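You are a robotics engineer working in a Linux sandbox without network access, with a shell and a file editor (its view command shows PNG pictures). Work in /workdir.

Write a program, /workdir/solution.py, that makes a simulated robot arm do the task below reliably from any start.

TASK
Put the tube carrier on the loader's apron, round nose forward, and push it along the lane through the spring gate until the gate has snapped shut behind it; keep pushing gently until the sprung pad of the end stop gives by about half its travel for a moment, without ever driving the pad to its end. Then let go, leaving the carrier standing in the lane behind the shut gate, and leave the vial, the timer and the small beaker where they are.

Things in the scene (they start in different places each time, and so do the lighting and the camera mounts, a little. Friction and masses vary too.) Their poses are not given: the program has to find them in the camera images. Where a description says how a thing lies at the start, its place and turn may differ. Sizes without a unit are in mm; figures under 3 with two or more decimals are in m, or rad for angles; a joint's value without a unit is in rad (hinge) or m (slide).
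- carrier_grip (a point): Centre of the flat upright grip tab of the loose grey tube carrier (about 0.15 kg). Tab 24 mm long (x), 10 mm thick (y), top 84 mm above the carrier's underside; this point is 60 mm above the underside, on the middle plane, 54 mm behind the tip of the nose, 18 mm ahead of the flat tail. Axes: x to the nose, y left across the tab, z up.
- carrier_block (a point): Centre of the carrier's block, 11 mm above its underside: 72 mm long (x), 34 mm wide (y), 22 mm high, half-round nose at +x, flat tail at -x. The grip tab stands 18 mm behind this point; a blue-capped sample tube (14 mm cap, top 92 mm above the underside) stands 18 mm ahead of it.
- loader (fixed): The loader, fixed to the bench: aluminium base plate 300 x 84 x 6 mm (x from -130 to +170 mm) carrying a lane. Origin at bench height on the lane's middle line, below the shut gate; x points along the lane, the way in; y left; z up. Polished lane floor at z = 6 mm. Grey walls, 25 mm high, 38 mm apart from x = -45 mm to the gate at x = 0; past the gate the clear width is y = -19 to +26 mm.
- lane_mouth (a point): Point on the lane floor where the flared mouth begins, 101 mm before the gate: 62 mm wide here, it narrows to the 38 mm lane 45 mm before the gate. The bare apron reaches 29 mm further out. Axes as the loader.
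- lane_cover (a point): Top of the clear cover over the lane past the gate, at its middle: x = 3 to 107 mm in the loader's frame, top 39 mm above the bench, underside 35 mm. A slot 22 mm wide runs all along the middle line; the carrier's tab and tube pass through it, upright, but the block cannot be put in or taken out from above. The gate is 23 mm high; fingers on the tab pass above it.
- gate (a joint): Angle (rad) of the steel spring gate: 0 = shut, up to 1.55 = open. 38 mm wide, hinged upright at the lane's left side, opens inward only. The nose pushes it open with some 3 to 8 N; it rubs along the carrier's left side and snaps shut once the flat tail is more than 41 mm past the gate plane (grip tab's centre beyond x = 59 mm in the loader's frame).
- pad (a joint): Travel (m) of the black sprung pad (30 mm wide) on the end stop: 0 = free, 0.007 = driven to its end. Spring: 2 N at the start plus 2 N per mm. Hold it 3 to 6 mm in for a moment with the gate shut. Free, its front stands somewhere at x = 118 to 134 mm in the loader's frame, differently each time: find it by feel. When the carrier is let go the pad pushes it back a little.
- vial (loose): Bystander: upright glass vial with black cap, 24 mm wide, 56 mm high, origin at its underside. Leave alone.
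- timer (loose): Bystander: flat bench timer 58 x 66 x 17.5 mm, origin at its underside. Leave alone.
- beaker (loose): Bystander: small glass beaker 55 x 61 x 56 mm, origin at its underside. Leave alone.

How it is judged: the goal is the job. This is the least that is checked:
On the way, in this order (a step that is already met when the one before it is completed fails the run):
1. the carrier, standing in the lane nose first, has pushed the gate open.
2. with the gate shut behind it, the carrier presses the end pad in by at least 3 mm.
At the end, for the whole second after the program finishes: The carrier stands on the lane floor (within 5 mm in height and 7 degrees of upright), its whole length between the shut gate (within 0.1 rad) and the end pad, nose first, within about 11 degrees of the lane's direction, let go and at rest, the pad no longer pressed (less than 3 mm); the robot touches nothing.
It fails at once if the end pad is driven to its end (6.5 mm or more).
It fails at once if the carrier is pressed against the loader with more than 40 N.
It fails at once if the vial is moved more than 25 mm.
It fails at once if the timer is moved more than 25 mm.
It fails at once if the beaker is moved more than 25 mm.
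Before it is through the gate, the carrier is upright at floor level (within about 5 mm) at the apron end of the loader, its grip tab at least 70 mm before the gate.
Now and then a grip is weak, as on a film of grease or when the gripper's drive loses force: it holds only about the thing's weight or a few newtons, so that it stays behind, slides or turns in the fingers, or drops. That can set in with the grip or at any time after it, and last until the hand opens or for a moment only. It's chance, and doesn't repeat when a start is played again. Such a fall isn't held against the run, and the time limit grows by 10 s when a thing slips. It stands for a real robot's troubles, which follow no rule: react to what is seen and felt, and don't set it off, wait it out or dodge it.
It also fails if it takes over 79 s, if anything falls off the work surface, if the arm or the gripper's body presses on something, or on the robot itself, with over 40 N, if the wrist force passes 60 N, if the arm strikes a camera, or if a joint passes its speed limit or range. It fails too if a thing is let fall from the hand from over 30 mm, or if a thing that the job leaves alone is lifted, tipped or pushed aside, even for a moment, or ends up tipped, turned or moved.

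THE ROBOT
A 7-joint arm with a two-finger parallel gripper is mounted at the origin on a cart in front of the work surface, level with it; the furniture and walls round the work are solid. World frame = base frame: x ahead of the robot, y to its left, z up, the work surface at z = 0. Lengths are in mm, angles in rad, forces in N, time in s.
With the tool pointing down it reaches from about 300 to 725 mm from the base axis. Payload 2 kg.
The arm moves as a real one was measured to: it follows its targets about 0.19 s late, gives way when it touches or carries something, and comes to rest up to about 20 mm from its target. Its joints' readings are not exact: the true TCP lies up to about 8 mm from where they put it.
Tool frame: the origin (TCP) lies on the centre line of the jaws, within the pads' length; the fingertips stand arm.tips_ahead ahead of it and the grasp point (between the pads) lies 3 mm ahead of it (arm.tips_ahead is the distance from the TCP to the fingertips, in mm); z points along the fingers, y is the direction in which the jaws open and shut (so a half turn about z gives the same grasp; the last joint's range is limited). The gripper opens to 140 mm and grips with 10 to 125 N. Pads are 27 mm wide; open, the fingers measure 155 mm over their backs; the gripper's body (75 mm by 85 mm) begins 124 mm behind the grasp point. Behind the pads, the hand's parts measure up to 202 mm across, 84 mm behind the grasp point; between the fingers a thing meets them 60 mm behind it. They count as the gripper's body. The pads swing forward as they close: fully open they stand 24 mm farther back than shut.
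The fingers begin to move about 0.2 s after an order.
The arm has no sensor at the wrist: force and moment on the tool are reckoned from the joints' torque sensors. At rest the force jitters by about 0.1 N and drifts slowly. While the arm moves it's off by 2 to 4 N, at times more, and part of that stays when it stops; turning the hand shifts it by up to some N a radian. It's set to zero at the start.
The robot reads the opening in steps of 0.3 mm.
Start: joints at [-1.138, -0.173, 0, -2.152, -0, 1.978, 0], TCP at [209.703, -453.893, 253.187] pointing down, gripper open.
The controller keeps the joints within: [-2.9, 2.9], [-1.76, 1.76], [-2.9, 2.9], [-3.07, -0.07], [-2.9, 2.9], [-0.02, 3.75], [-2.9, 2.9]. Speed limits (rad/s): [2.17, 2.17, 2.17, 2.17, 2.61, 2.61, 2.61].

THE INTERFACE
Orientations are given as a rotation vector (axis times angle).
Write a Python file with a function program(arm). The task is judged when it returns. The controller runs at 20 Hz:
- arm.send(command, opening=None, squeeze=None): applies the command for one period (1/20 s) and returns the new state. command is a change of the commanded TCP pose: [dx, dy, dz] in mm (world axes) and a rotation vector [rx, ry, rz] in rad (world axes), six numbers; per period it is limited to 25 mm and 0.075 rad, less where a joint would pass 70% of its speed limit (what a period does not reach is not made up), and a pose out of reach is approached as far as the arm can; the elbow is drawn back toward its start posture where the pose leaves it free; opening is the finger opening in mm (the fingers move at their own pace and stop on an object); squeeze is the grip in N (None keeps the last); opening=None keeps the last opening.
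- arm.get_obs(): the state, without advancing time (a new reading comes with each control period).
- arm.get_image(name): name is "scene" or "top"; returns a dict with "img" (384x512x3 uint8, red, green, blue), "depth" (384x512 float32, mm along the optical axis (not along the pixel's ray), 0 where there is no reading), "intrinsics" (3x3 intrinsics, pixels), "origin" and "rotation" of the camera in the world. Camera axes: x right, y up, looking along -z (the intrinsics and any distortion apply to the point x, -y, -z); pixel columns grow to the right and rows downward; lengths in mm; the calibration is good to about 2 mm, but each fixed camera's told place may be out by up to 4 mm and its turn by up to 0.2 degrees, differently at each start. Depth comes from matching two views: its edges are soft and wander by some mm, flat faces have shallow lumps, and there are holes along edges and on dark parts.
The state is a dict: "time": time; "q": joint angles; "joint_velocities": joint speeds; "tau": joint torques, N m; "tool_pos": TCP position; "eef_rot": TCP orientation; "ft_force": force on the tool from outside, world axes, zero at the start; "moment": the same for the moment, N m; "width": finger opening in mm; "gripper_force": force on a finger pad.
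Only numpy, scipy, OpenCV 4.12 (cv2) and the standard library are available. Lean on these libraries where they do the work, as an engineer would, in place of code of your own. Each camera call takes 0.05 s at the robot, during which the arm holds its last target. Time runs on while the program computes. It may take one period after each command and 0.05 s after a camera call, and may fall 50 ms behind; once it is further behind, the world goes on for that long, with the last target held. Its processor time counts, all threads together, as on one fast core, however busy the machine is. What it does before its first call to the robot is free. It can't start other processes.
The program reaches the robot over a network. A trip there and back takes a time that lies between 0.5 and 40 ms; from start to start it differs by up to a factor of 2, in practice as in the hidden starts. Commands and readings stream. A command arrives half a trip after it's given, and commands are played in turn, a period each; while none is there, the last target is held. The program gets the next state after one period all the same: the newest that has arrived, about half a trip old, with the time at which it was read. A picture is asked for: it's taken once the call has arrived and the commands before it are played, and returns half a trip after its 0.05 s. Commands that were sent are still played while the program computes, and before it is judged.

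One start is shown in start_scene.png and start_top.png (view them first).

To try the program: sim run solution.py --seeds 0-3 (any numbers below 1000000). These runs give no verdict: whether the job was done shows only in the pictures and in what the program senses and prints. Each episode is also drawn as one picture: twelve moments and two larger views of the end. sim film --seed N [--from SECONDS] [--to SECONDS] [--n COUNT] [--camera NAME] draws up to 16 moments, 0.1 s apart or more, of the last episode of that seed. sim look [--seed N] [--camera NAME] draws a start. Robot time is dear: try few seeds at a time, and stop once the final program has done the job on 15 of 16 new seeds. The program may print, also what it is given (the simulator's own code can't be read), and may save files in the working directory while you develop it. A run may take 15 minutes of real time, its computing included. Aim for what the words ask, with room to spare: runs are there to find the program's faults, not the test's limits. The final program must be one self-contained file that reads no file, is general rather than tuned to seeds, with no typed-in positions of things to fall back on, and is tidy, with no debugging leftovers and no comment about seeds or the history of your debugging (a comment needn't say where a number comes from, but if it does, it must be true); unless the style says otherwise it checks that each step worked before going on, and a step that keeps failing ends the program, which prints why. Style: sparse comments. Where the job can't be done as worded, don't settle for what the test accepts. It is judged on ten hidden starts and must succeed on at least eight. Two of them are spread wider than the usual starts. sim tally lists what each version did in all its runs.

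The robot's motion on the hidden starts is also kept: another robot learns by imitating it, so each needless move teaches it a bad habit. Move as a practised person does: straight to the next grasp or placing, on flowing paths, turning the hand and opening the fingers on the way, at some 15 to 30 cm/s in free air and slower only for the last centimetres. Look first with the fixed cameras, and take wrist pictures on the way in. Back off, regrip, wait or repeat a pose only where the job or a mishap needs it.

View /workdir/start_scene.png

View /workdir/start_top.png

```bash
cd /workdir; ls -la; sim --help; sim run --help; sim look --help; sim film --help; nproc; python3 -c "import matplotlib; print('mpl')"
```

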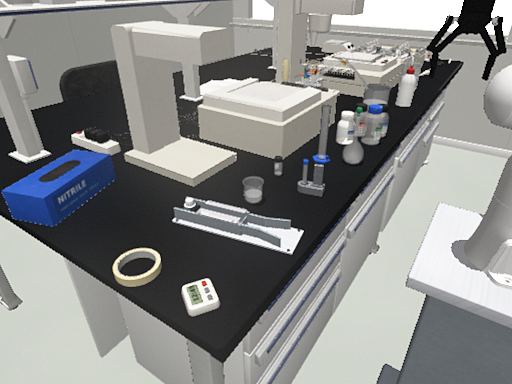

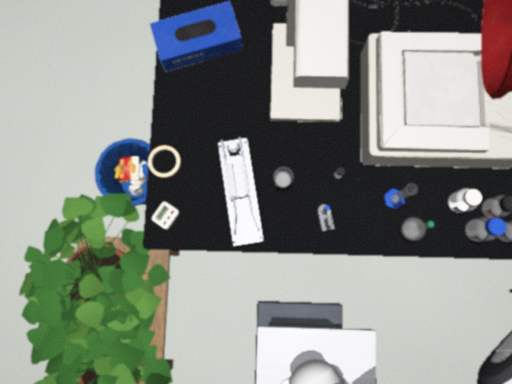

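```text
total 624
drwxr-xr-x  3 agent agent   4096 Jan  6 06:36 .
drwxr-xr-x 23 root  root    4096 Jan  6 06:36 ..
drwxr-xr-x  2 agent agent   4096 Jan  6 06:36 pics
-rw-r--r--  1 agent agent 317366 Jan  1  1970 start_scene.png
-rw-r--r--  1 agent agent 305060 Jan  1  1970 start_top.png
usage: sim [-h] {run,look,film,tally} ...

positional arguments:
  {run,look,film,tally}

options:
  -h, --help            show this help message and exit
usage: sim run [-h] [--seeds SEEDS] [--film] program

positional arguments:
  program

options:
  -h, --help     show this help message and exit
  --seeds SEEDS
  --film
usage: sim look [-h] [--seed SEED] [--camera CAMERA]

options:
  -h, --help       show this help message and exit
  --seed SEED
  --camera CAMERA
usage: sim film [-h] [--seed SEED] [--from START] [--to STOP] [--n N]
                [--camera CAMERA]

options:
  -h, --help       show this help message and exit
  --seed SEED
  --from START
  --to STOP
  --n N
  --camera CAMERA
4
Traceback (most recent call last):
  File "<string>", line 1, in <module>
    import matplotlib; print('mpl')
    ^^^^^^^^^^^^^^^^^
ModuleNotFoundError: No module named 'matplotlib'
```

```bash
cd /workdir; mkdir -p data; cat > cap.py <<'E'
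import numpy as np, pickle, time
def program(arm):
    o=arm.get_obs()
    d={'obs':o}
    for n in ('scene','top'):
        d[n]=[arm.get_image(n) for _ in range(4)]
    print(o, {k:v for k,v in d['top'][0].items() if k not in('img','depth')},{k:v for k,v in d['scene'][0].items() if k not in('img','depth')})
    print([a for a in dir(arm) if not a.startswith('_')], arm.tips_ahead, arm.get_obs()['time'])
    pickle.dump(d,open('/workdir/data/c%d.pkl'%int(time.time()*1000),'wb'))
E
time sim run cap.py --seeds 0-5; ls data pics; sim tally
```

```text
seed 0: ran (1.73 s)
  peaks (forces smoothed over 0.04 s; joint_speed as a share of its limit): {'wrist_N': 0.05, 'joint_speed': 0.0}
  printed:
    {'time': 0.0, 'q': array([-1.13801123e+00, -1.74421037e-01,  2.13129294e-05, -2.15604084e+00,
           -9.55448478e-08,  1.97848314e+00,  2.10285078e-05]), 'joint_velocities': array([-0.00344006, -0.00165137, -0.00278667, -0.00057234,  0.00141121,
            0.00510181,  0.00082152]), 'tau': array([-7.59585914e-03, -2.56612131e+01, -1.78406670e-01,  2.43599795e+01,
            6.44986449e-01,  2.68131104e+00,  7.64864874e-02]), 'tool_pos': array([ 209.02764899, -452.42031747,  251.6612868 ]), 'eef_rot': array([-2.64517108,  1.69176289,  0.00415177]), 'ft_force': array([0., 0., 0.]), 'moment': array([-0.00336125, -0.00217418, -0.00505585]), 'gripper_force': 0.0, 'width': 140.00799999999998} {'intrinsics': array([[486.94611326,   0.        , 259.16847811],
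           [  0.        , 486.94611326, 183.3054372 ],
           [  0.        ,   0.        ,   1.        ]]), 'origin': array([ 305.68913799,  166.646899  , 1358.58024239]), 'rotation': array([ 0.14189921, -0.14522161, -1.56179388])} {'intrinsics': array([[354.14830305,   0.        , 259.07368068],
           [  0.        , 354.14830305, 187.12174083],
           [  0.        ,   0.        ,   1.        ]]), 'origin': array([125.92394345, 729.65851402, 501.98189144]), 'rotation': array([ 0.39689699, -1.27462285, -2.30241884])}
    ['IKError', 'get_image', 'get_obs', 'send', 'tips_ahead'] 22.0 0.4333
seed 1: ran (1.72 s)
  peaks (forces smoothed over 0.04 s; joint_speed as a share of its limit): {'wrist_N': 0.05, 'joint_speed': 0.0}
  printed:
    {'time': 0.0, 'q': array([-1.13799777e+00, -1.74408699e-01,  2.53815004e-06, -2.15605424e+00,
            3.70747167e-06,  1.97851875e+00, -5.58128650e-06]), 'joint_velocities': array([-0.00294741, -0.00040021,  0.00364096,  0.00234218,  0.00183411,
            0.00254455,  0.00178672]), 'tau': array([-6.00383638e-03, -2.56493670e+01, -1.72711789e-01,  2.43740810e+01,
            6.55538859e-01,  2.68586080e+00,  7.63010084e-02]), 'tool_pos': array([ 209.02874499, -452.42561046,  251.65191029]), 'eef_rot': array([-2.64518774,  1.69173613,  0.00413297]), 'ft_force': array([0., 0., 0.]), 'moment': array([ 0.00498917, -0.01141498,  0.00337724]), 'gripper_force': 0.0, 'width': 140.00799999999998} {'intrinsics': array([[486.94611326,   0.        , 259.16847811],
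           [  0.        , 486.94611326, 183.3054372 ],
           [  0.        ,   0.        ,   1.        ]]), 'origin': array([ 307.93892107,  155.2013358 , 1355.68447937]), 'rotation': array([ 0.11949818, -0.12973067, -1.58592672])} {'intrinsics': array([[354.14830305,   0.        , 259.07368068],
           [  0.        , 354.14830305, 187.12174083],
           [  0.        ,   0.        ,   1.        ]]), 'origin': array([141.22981617, 747.45915713, 506.56645681]), 'rotation': array([ 0.40076559, -1.24604115, -2.25488904])}
    ['IKError', 'get_image', 'get_obs', 'send', 'tips_ahead'] 22.0 0.425
seed 2: ran (1.73 s)
  peaks (forces smoothed over 0.04 s; joint_speed as a share of its limit): {'wrist_N': 0.05, 'joint_speed': 0.0}
  printed:
    {'time': 0.0, 'q': array([-1.13797965e+00, -1.74408239e-01,  1.11967438e-05, -2.15604210e+00,
           -1.09395043e-05,  1.97852955e+00,  3.39072478e-06]), 'joint_velocities': array([ 0.00202908,  0.00094398,  0.00202246, -0.00302844,  0.00141822,
            0.00082553,  0.00074531]), 'tau': array([-7.80956842e-03, -2.56602404e+01, -1.90416814e-01,  2.43598503e+01,
            6.48231831e-01,  2.68211503e+00,  6.36729911e-02]), 'tool_pos': array([ 209.04068786, -452.4294106 ,  251.65835215]), 'eef_rot': array([-2.64522848,  1.69171839,  0.00411595]), 'ft_force': array([0., 0., 0.]), 'moment': array([ 0.0012565 ,  0.00655526, -0.00357024]), 'gripper_force': 0.0, 'width': 140.00799999999998} {'intrinsics': array([[486.94611326,   0.        , 259.16847811],
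           [  0.        , 486.94611326, 183.3054372 ],
           [  0.        ,   0.        ,   1.        ]]), 'origin': array([ 292.45755923,  148.63323168, 1382.31895186]), 'rotation': array([ 0.14359164, -0.13587483, -1.59558663])} {'intrinsics': array([[354.14830305,   0.        , 259.07368068],
           [  0.        , 354.14830305, 187.12174083],
           [  0.        ,   0.        ,   1.        ]]), 'origin': array([121.89988105, 727.74708584, 512.55699139]), 'rotation': array([ 0.38368325, -1.24990106, -2.26658461])}
    ['IKError', 'get_image', 'get_obs', 'send', 'tips_ahead'] 22.0 0.4333
seed 3: ran (1.72 s)
  peaks (forces smoothed over 0.04 s; joint_speed as a share of its limit): {'wrist_N': 0.05, 'joint_speed': 0.0}
  printed:
    {'time': 0.0, 'q': array([-1.13799270e+00, -1.74410661e-01, -2.24961189e-06, -2.15604363e+00,
            2.18266908e-05,  1.97851165e+00,  7.63586276e-06]), 'joint_velocities': array([ 0.00027051,  0.0016089 , -0.00066137, -0.00224403, -0.000214  ,
           -0.00206259,  0.00030596]), 'tau': array([ 4.21737304e-03, -2.56551817e+01, -1.84232063e-01,  2.43490318e+01,
            6.47923853e-01,  2.68899084e+00,  7.87733529e-02]), 'tool_pos': array([ 209.03425511, -452.42542623,  251.65728101]), 'eef_rot': array([-2.64516089,  1.69175638,  0.00411096]), 'ft_force': array([0., 0., 0.]), 'moment': array([-0.00332051, -0.0046161 , -0.00705883]), 'gripper_force': 0.0, 'width': 140.00799999999998} {'intrinsics': array([[486.94611326,   0.        , 259.16847811],
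           [  0.        , 486.94611326, 183.3054372 ],
           [  0.        ,   0.        ,   1.        ]]), 'origin': array([ 307.94058905,  148.08260119, 1377.65777443]), 'rotation': array([ 0.13396591, -0.12625017, -1.57976344])} {'intrinsics': array([[354.14830305,   0.        , 259.07368068],
           [  0.        , 354.14830305, 187.12174083],
           [  0.        ,   0.        ,   1.        ]]), 'origin': array([130.8020948 , 738.97153281, 516.67621502]), 'rotation': array([ 0.37370207, -1.24983602, -2.24340544])}
    ['IKError', 'get_image', 'get_obs', 'send', 'tips_ahead'] 22.0 0.425
seed 4: ran (1.72 s)
  peaks (forces smoothed over 0.04 s; joint_speed as a share of its limit): {'wrist_N': 0.05, 'joint_speed': 0.0}
  printed:
    {'time': 0.0, 'q': array([-1.13799459e+00, -1.74408133e-01,  7.39513779e-06, -2.15603283e+00,
            6.51576223e-06,  1.97851074e+00, -2.15787211e-05]), 'joint_velocities': array([-0.00104513, -0.00175217, -0.0015432 ,  0.00022222,  0.00107812,
           -0.00068758,  0.00029723]), 'tau': array([-3.55836774e-03, -2.56698276e+01, -1.88561035e-01,  2.43620228e+01,
            6.42534887e-01,  2.69771026e+00,  6.08032600e-02]), 'tool_pos': array([ 209.03549126, -452.42913388,  251.66103588]), 'eef_rot': array([-2.64521166,  1.69170888,  0.00411453]), 'ft_force': array([0., 0., 0.]), 'moment': array([ 0.01311118, -0.009417  ,  0.01407991]), 'gripper_force': 0.0, 'width': 140.00799999999998} {'intrinsics': array([[486.94611326,   0.        , 259.16847811],
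           [  0.        , 486.94611326, 183.3054372 ],
           [  0.        ,   0.        ,   1.        ]]), 'origin': array([ 309.71885309,  153.69843504, 1353.15634899]), 'rotation': array([ 0.14066558, -0.15073089, -1.59668595])} {'intrinsics': array([[354.14830305,   0.        , 259.07368068],
           [  0.        , 354.14830305, 187.12174083],
           [  0.        ,   0.        ,   1.        ]]), 'origin': array([137.50395974, 750.38738571, 526.43192321]), 'rotation': array([ 0.37411526, -1.24160479, -2.27273415])}
    ['IKError', 'get_image', 'get_obs', 'send', 'tips_ahead'] 22.0 0.425
seed 5: ran (1.73 s)
  peaks (forces smoothed over 0.04 s; joint_speed as a share of its limit): {'wrist_N': 0.05, 'joint_speed': 0.0}
  printed:
    {'time': 0.0, 'q': array([-1.13799169e+00, -1.74422408e-01,  3.89457327e-06, -2.15606416e+00,
            9.07319566e-06,  1.97849382e+00, -2.56562397e-05]), 'joint_velocities': array([-0.00172351, -0.00324248,  0.00102796, -0.00062486,  0.00127102,
           -0.0042618 , -0.00165607]), 'tau': array([ 1.38263644e-03, -2.56727048e+01, -1.77703841e-01,  2.43435790e+01,
            6.40397219e-01,  2.67917305e+00,  8.13207267e-02]), 'tool_pos': array([ 209.02871687, -452.41337002,  251.65189471]), 'eef_rot': array([-2.64519622,  1.69169431,  0.00415692]), 'ft_force': array([0., 0., 0.]), 'moment': array([-0.00110805,  0.00296589,  0.00475435]), 'gripper_force': 0.0, 'width': 140.00799999999998} {'intrinsics': array([[486.94611326,   0.        , 259.16847811],
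           [  0.        , 486.94611326, 183.3054372 ],
           [  0.        ,   0.        ,   1.        ]]), 'origin': array([ 283.50964815,  154.2453353 , 1382.57691987]), 'rotation': array([ 0.14754514, -0.15118208, -1.58380284])} {'intrinsics': array([[354.14830305,   0.        , 259.07368068],
           [  0.        , 354.14830305, 187.12174083],
           [  0.        ,   0.        ,   1.        ]]), 'origin': array([131.87230265, 756.05403129, 504.08094508]), 'rotation': array([ 0.42402912, -1.29133618, -2.23709794])}
    ['IKError', 'get_image', 'get_obs', 'send', 'tips_ahead'] 22.0 0.4333
6 run
data:
c1799217450931.pkl
c1799217450992.pkl
c1799217451202.pkl
c1799217451449.pkl
c1799217472361.pkl
c1799217473745.pkl

pics:
version 1, cap.py: 6 runs, on seeds 0-5; peak wrist force 0 N, highest fall 0 mm, largest shift of a thing to be left alone 0 mm
The program as it stands hasn't run.

real	0m54.038s
user	0m0.106s
sys	0m0.017s
```

```bash
cd /workdir; cat > v.py <<'E'
import pickle,glob,numpy as np,cv2
from scipy.spatial.transform import Rotation as Ro
F=sorted(glob.glob('data/c*.pkl'))
def cloud(im,depth=None):
    d=im['depth'] if depth is None else depth;K=im['intrinsics'];v,u=np.indices(d.shape)
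    p=np.stack([(u-K[0,2])/K[0,0]*d,-(v-K[1,2])/K[1,1]*d,-d],-1)
    return p@Ro.from_rotvec(im['rotation']).as_matrix().T+im['origin']
if __name__=='__main__':
  rows=[];rows2=[]
  for f in F:
    D=pickle.load(open(f,'rb'))
    rows.append(np.hstack([D['scene'][0]['img'],D['top'][0]['img']]))
  cv2.imwrite('a.png',np.vstack([np.hstack(rows[i:i+2]) for i in (0,2,4)])[...,::-1])
  D=pickle.load(open(F[0],'rb'))
  for n,(x0,x1,y0,y1) in (('scene',(140,360,130,290)),('top',(170,390,110,270))):
    im=D[n][0];P=cloud(im)
    z=cv2.applyColorMap(np.clip((P[...,2]+10)*2.3,0,255).astype(np.uint8),cv2.COLORMAP_TURBO);z[im['depth']==0]=0
    rows2.append(cv2.resize(np.hstack([im['img'][y0:y1,x0:x1,::-1],z[y0:y1,x0:x1]]),None,fx=4,fy=4,interpolation=cv2.INTER_NEAREST))
    ds=np.array([i['depth'] for i in D[n]]);ok=(ds>0).all(0);print(np.median(ds.std(0)[ok]),np.array([i['img'] for i in D[n]]).std(0).mean())
  cv2.imwrite('b.png',np.vstack(rows2))
E
python3 v.py
```

View /workdir/a.png

View /workdir/b.png

```text
2.540309 0.9712772067454267
3.7947736 1.6320147064564243
```

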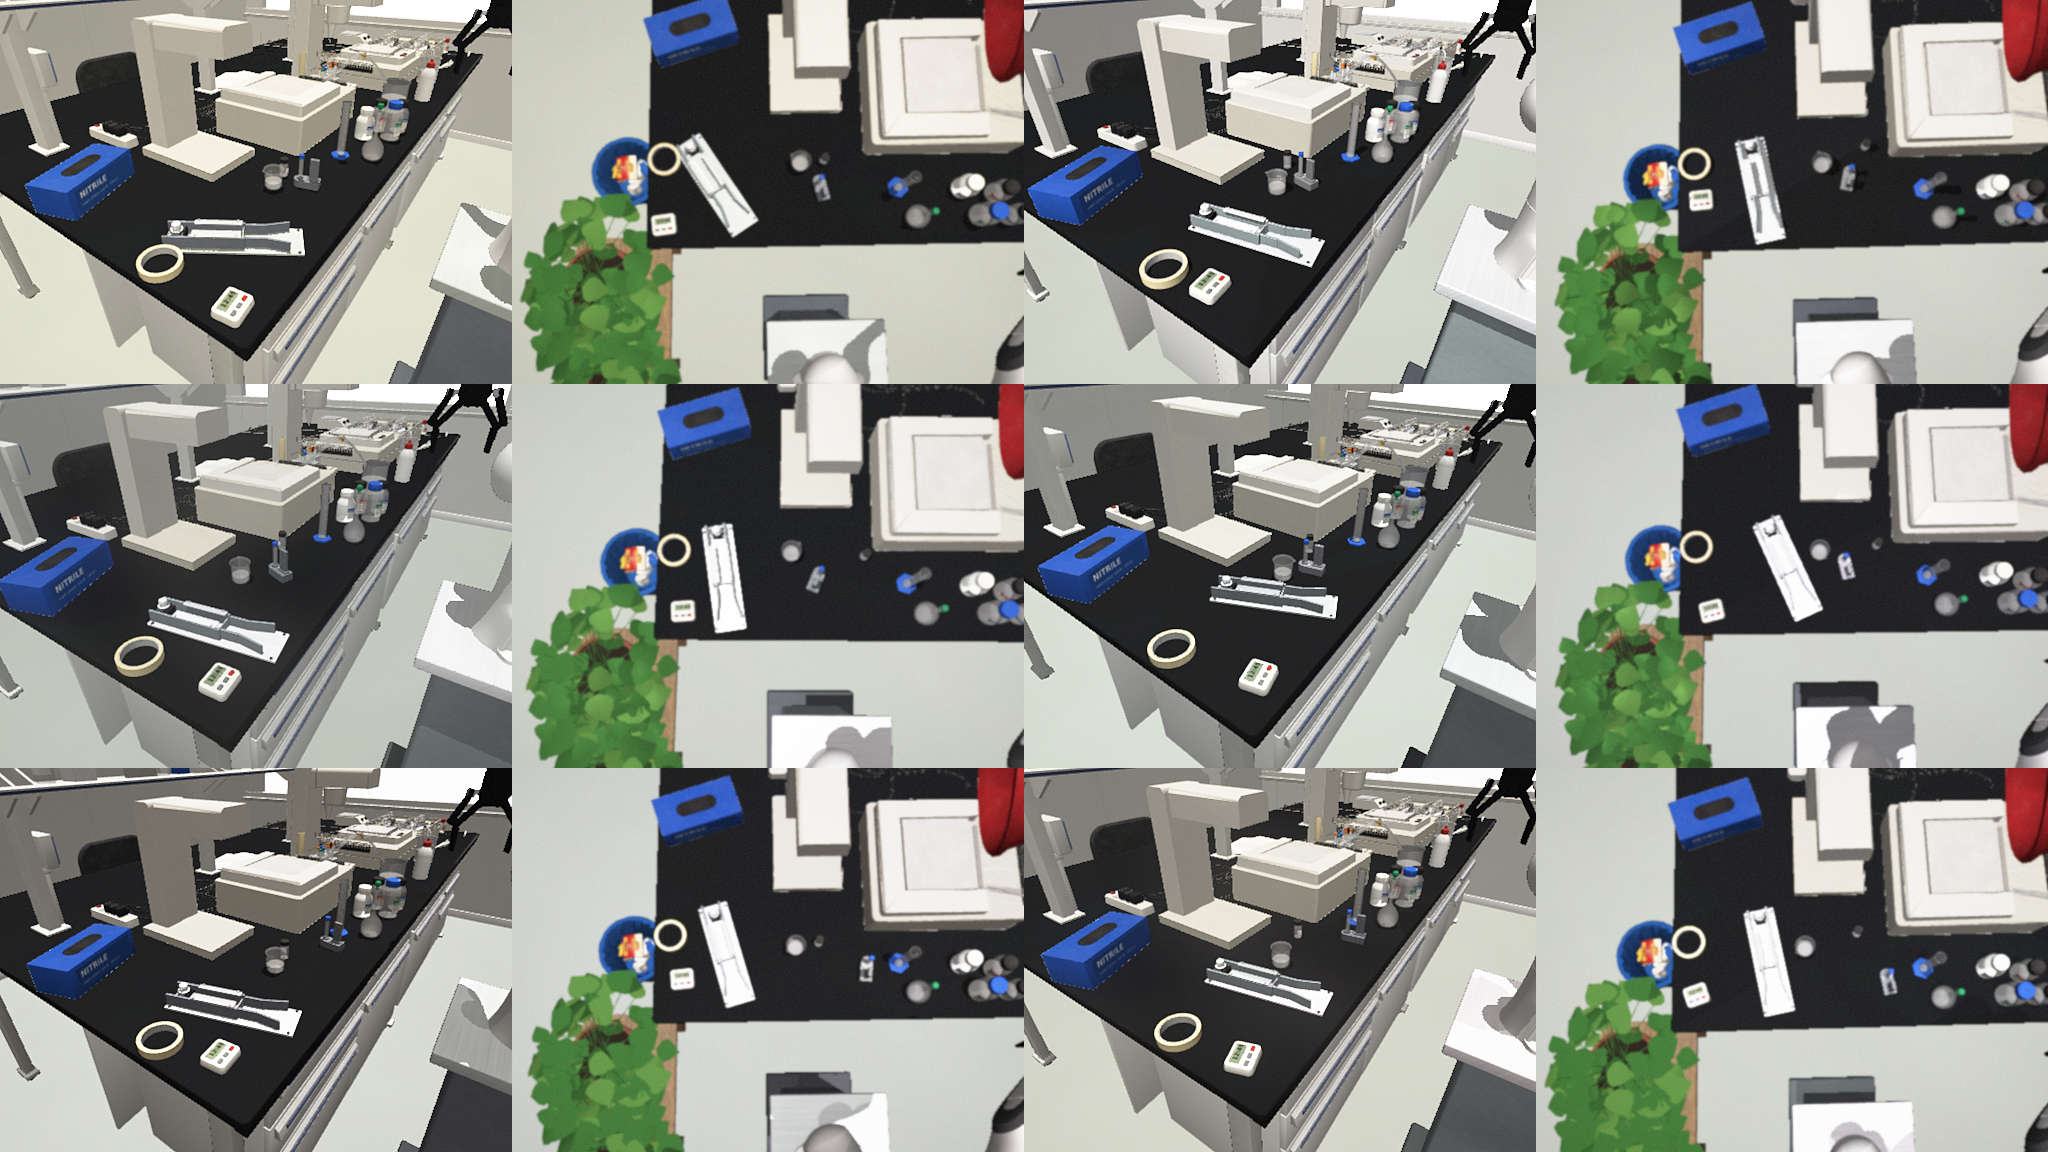

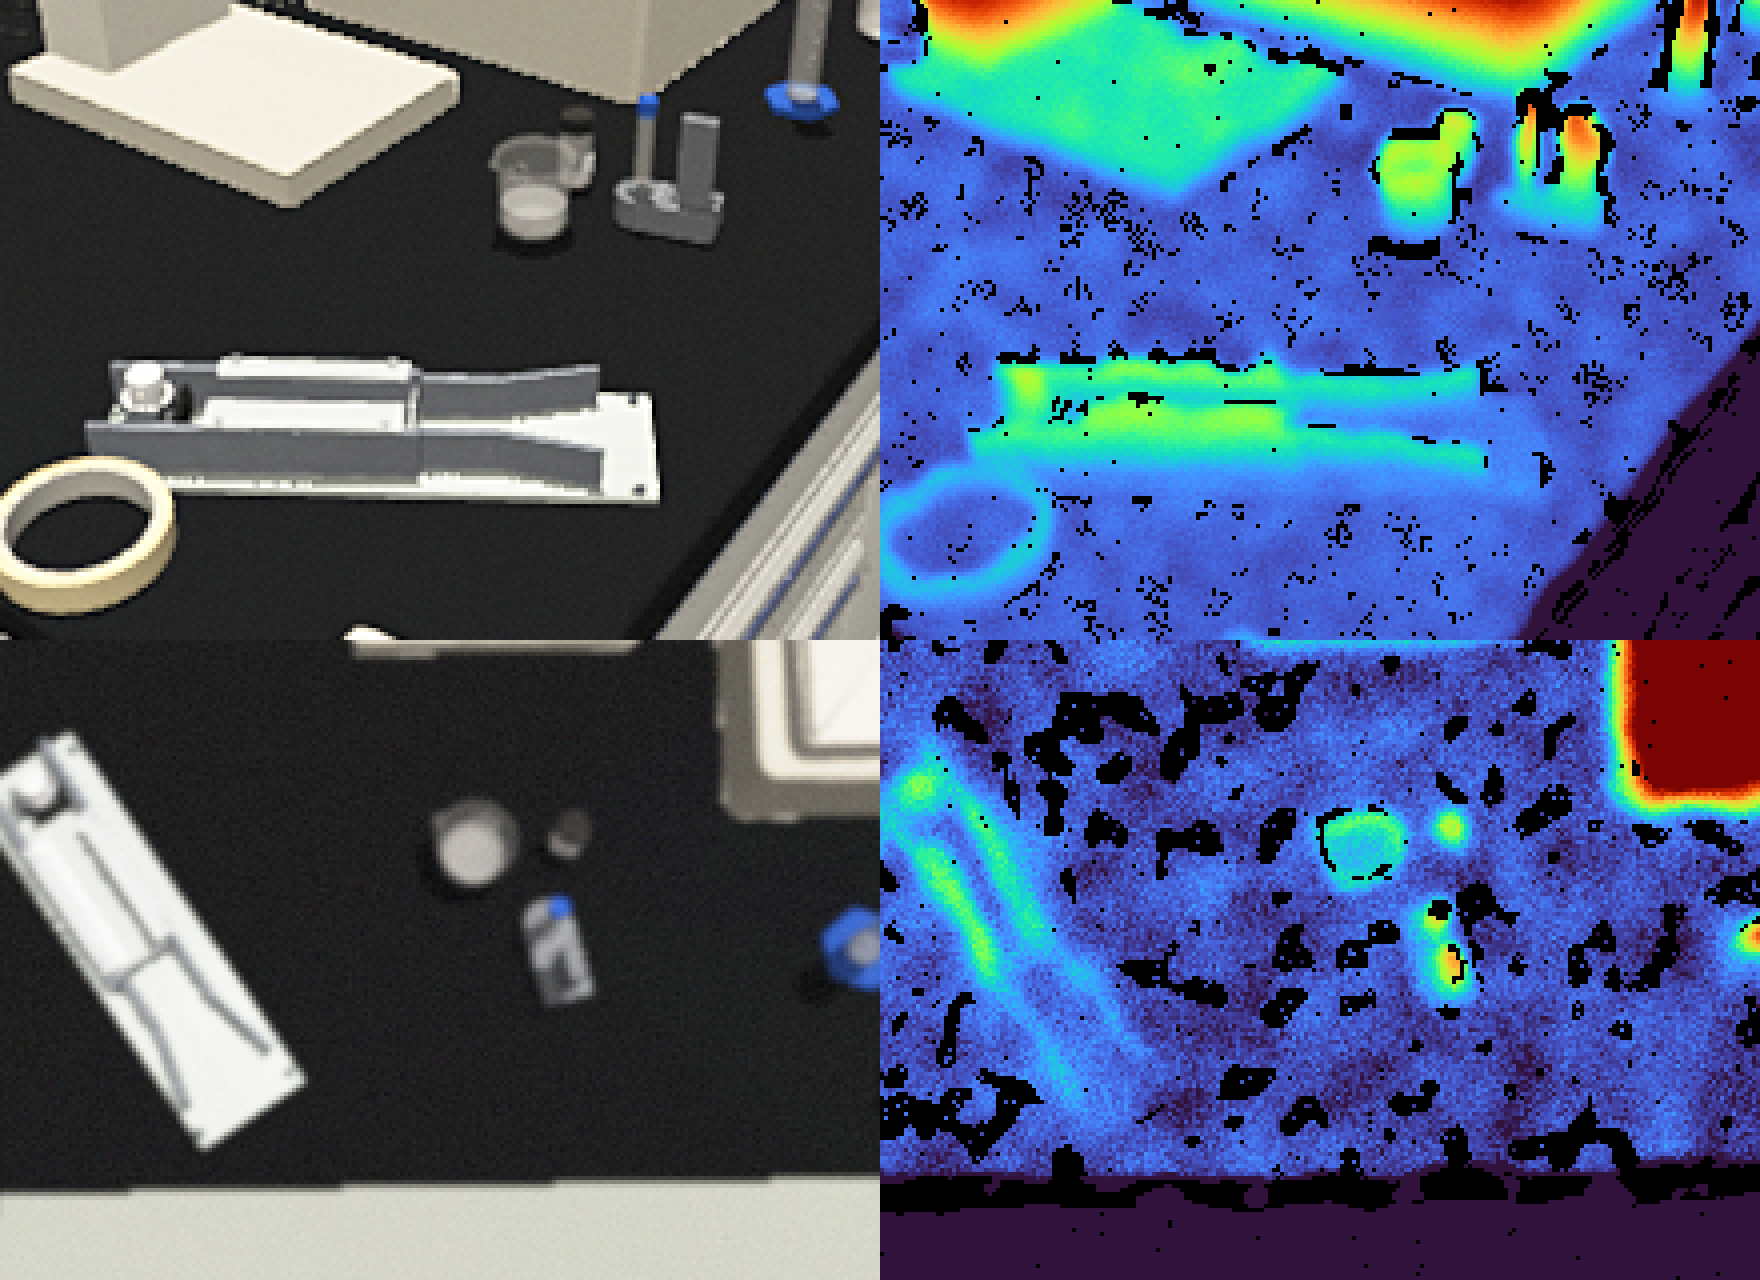

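```bash
cd /workdir; cat > v2.py <<'E'
from v import *
def proj(im,P):
    p=(np.asarray(P,float)-im['origin'])@Ro.from_rotvec(im['rotation']).as_matrix();K=im['intrinsics']
    return np.stack([K[0,2]+K[0,0]*p[...,0]/-p[...,2],K[1,2]-K[1,1]*p[...,1]/-p[...,2]],-1)
if __name__=='__main__':
  C=[((308,175),(821,187)),((283,175),(1848-1024,177)),((281,562-384),(816,578-384)),((288,556-384),(1846-1024,565-384)),((332,931-768),(867,968-768)),((329,927-768),(1888-1024,980-768))]
  T=[]
  for f,(a,b) in zip(F,C):
    D=pickle.load(open(f,'rb'));col=[]
    for n,(u,v) in (('scene',a),('top',(b[0]-512,b[1]))):
        im=D[n][0]['img'][v-27:v+27,u-20:u+20,::-1]
        col.append(cv2.resize((255*(im/255.)**.7).astype(np.uint8),None,fx=8,fy=8,interpolation=cv2.INTER_NEAREST))
    T.append(np.vstack(col))
  cv2.imwrite('a.png',np.hstack(T))
  D=pickle.load(open(F[4],'rb'))
  H=np.full((2,250,300),-50.)
  for k,n in enumerate(('top','scene')):
    im=D[n][0];P=cloud(im)[im['depth']>0];i=((1000-P[:,0])/4).astype(int);j=((600-P[:,1])/4).astype(int)
    ok=(i>=0)&(i<250)&(j>=0)&(j<300)&(P[:,2]<500);np.maximum.at(H[k],(i[ok],j[ok]),P[ok,2])
  z=cv2.resize(cv2.applyColorMap(np.clip((np.hstack(H)+20)*.8,0,255).astype(np.uint8),cv2.COLORMAP_TURBO),None,fx=3,fy=3,interpolation=cv2.INTER_NEAREST)
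  z[::75]=128;z[:,::75]=128
  cv2.imwrite('b.png',z)
  np.set_printoptions(linewidth=200)
  print(H.max(0)[100:180,150:280].reshape(16,5,26,5).max((1,3)).astype(int))
E
python3 v2.py
```

View /workdir/a.png

View /workdir/b.png

```text
[[ 48  38  14   6   4   4   1   1   0   0   1   2  80  79   7  56  66  55 129  90 121 115 105  51  26  31]
 [ 44   3   3   3   4   3   3   3   2   3   8   4  26  21  16  15  -4  -7  50  55  52  41   3  10  -5  -7]
 [  4   2   1   0   0   6  11  11  16  16  21  41 153  54  15  -3  81  69  10   9  41  35  20  -1  -5  -7]
 [  3   0  -1   0   2  22  52  27  14  17 163 169 164 155  97  84   2   2  67 100 102  97  91   5  33  22]
 [  0   0   0   2   2  32  56  37  58 112 170 168 123  49   5   2   2  22 105 107 106 101  97 109 113  90]
 [  0   0   2   2  22  75  75  69  64  52  20  23   4   3   4   1   5  16  82 106 103  82 120 109 116 110]
 [  0   0   2   1  25  76  76  46  20   0   0   0  27  27   9  -2  40 109  73  75  47 129 123  87 113  92]
 [  2   1   0   2   1   0   4   0   1   1   0  52  54  55 133 129  83  -4  92  15  92 128 127 118  65 116]
 [  2   2   1   1   0   0   2   3   2   1   0  55  69 171 163 157  26  -3  19  71 133 133 131 127 122 119]
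 [  3   3   1   2   1   3   3   3   1   0  -1  49  66  71  45  16  17  17  11   8 103 134 130 121 115 111]
 [  6   4   2   1   3   4   3   2   0   0   3  20  30  28   4   5   5   6   5   2   3  78  83  37   7  52]
 [  2   2   1   1   2   5   4   2   3   5   6   4   4   5   3   2   2   3   4   2   0   0   0   1   2   3]
 [  0   0   0   1   1   4   2   2   4   4   2   1   1   1   2   2   1   0   0   0   0   0   0   0   0  -2]
 [-50 -50 -50 -50 -50 -50 -50 -50 -50 -50 -50 -50 -50 -50 -50 -50 -50 -50 -50 -50 -50 -50 -50 -50 -50 -50]
 [-50 -50 -50 -50 -50 -50 -50 -50 -50 -50 -50 -50 -50 -50 -50 -50 -50 -50 -50 -50 342 347 343 344 -50 -50]
 [-50 -50 -50 -50 -50 -50 -50 -50 -50 -50 -50 -50 -50 -50 -50 -50 -50 -50 -50 342 354 383 384 367 373 321]]
```

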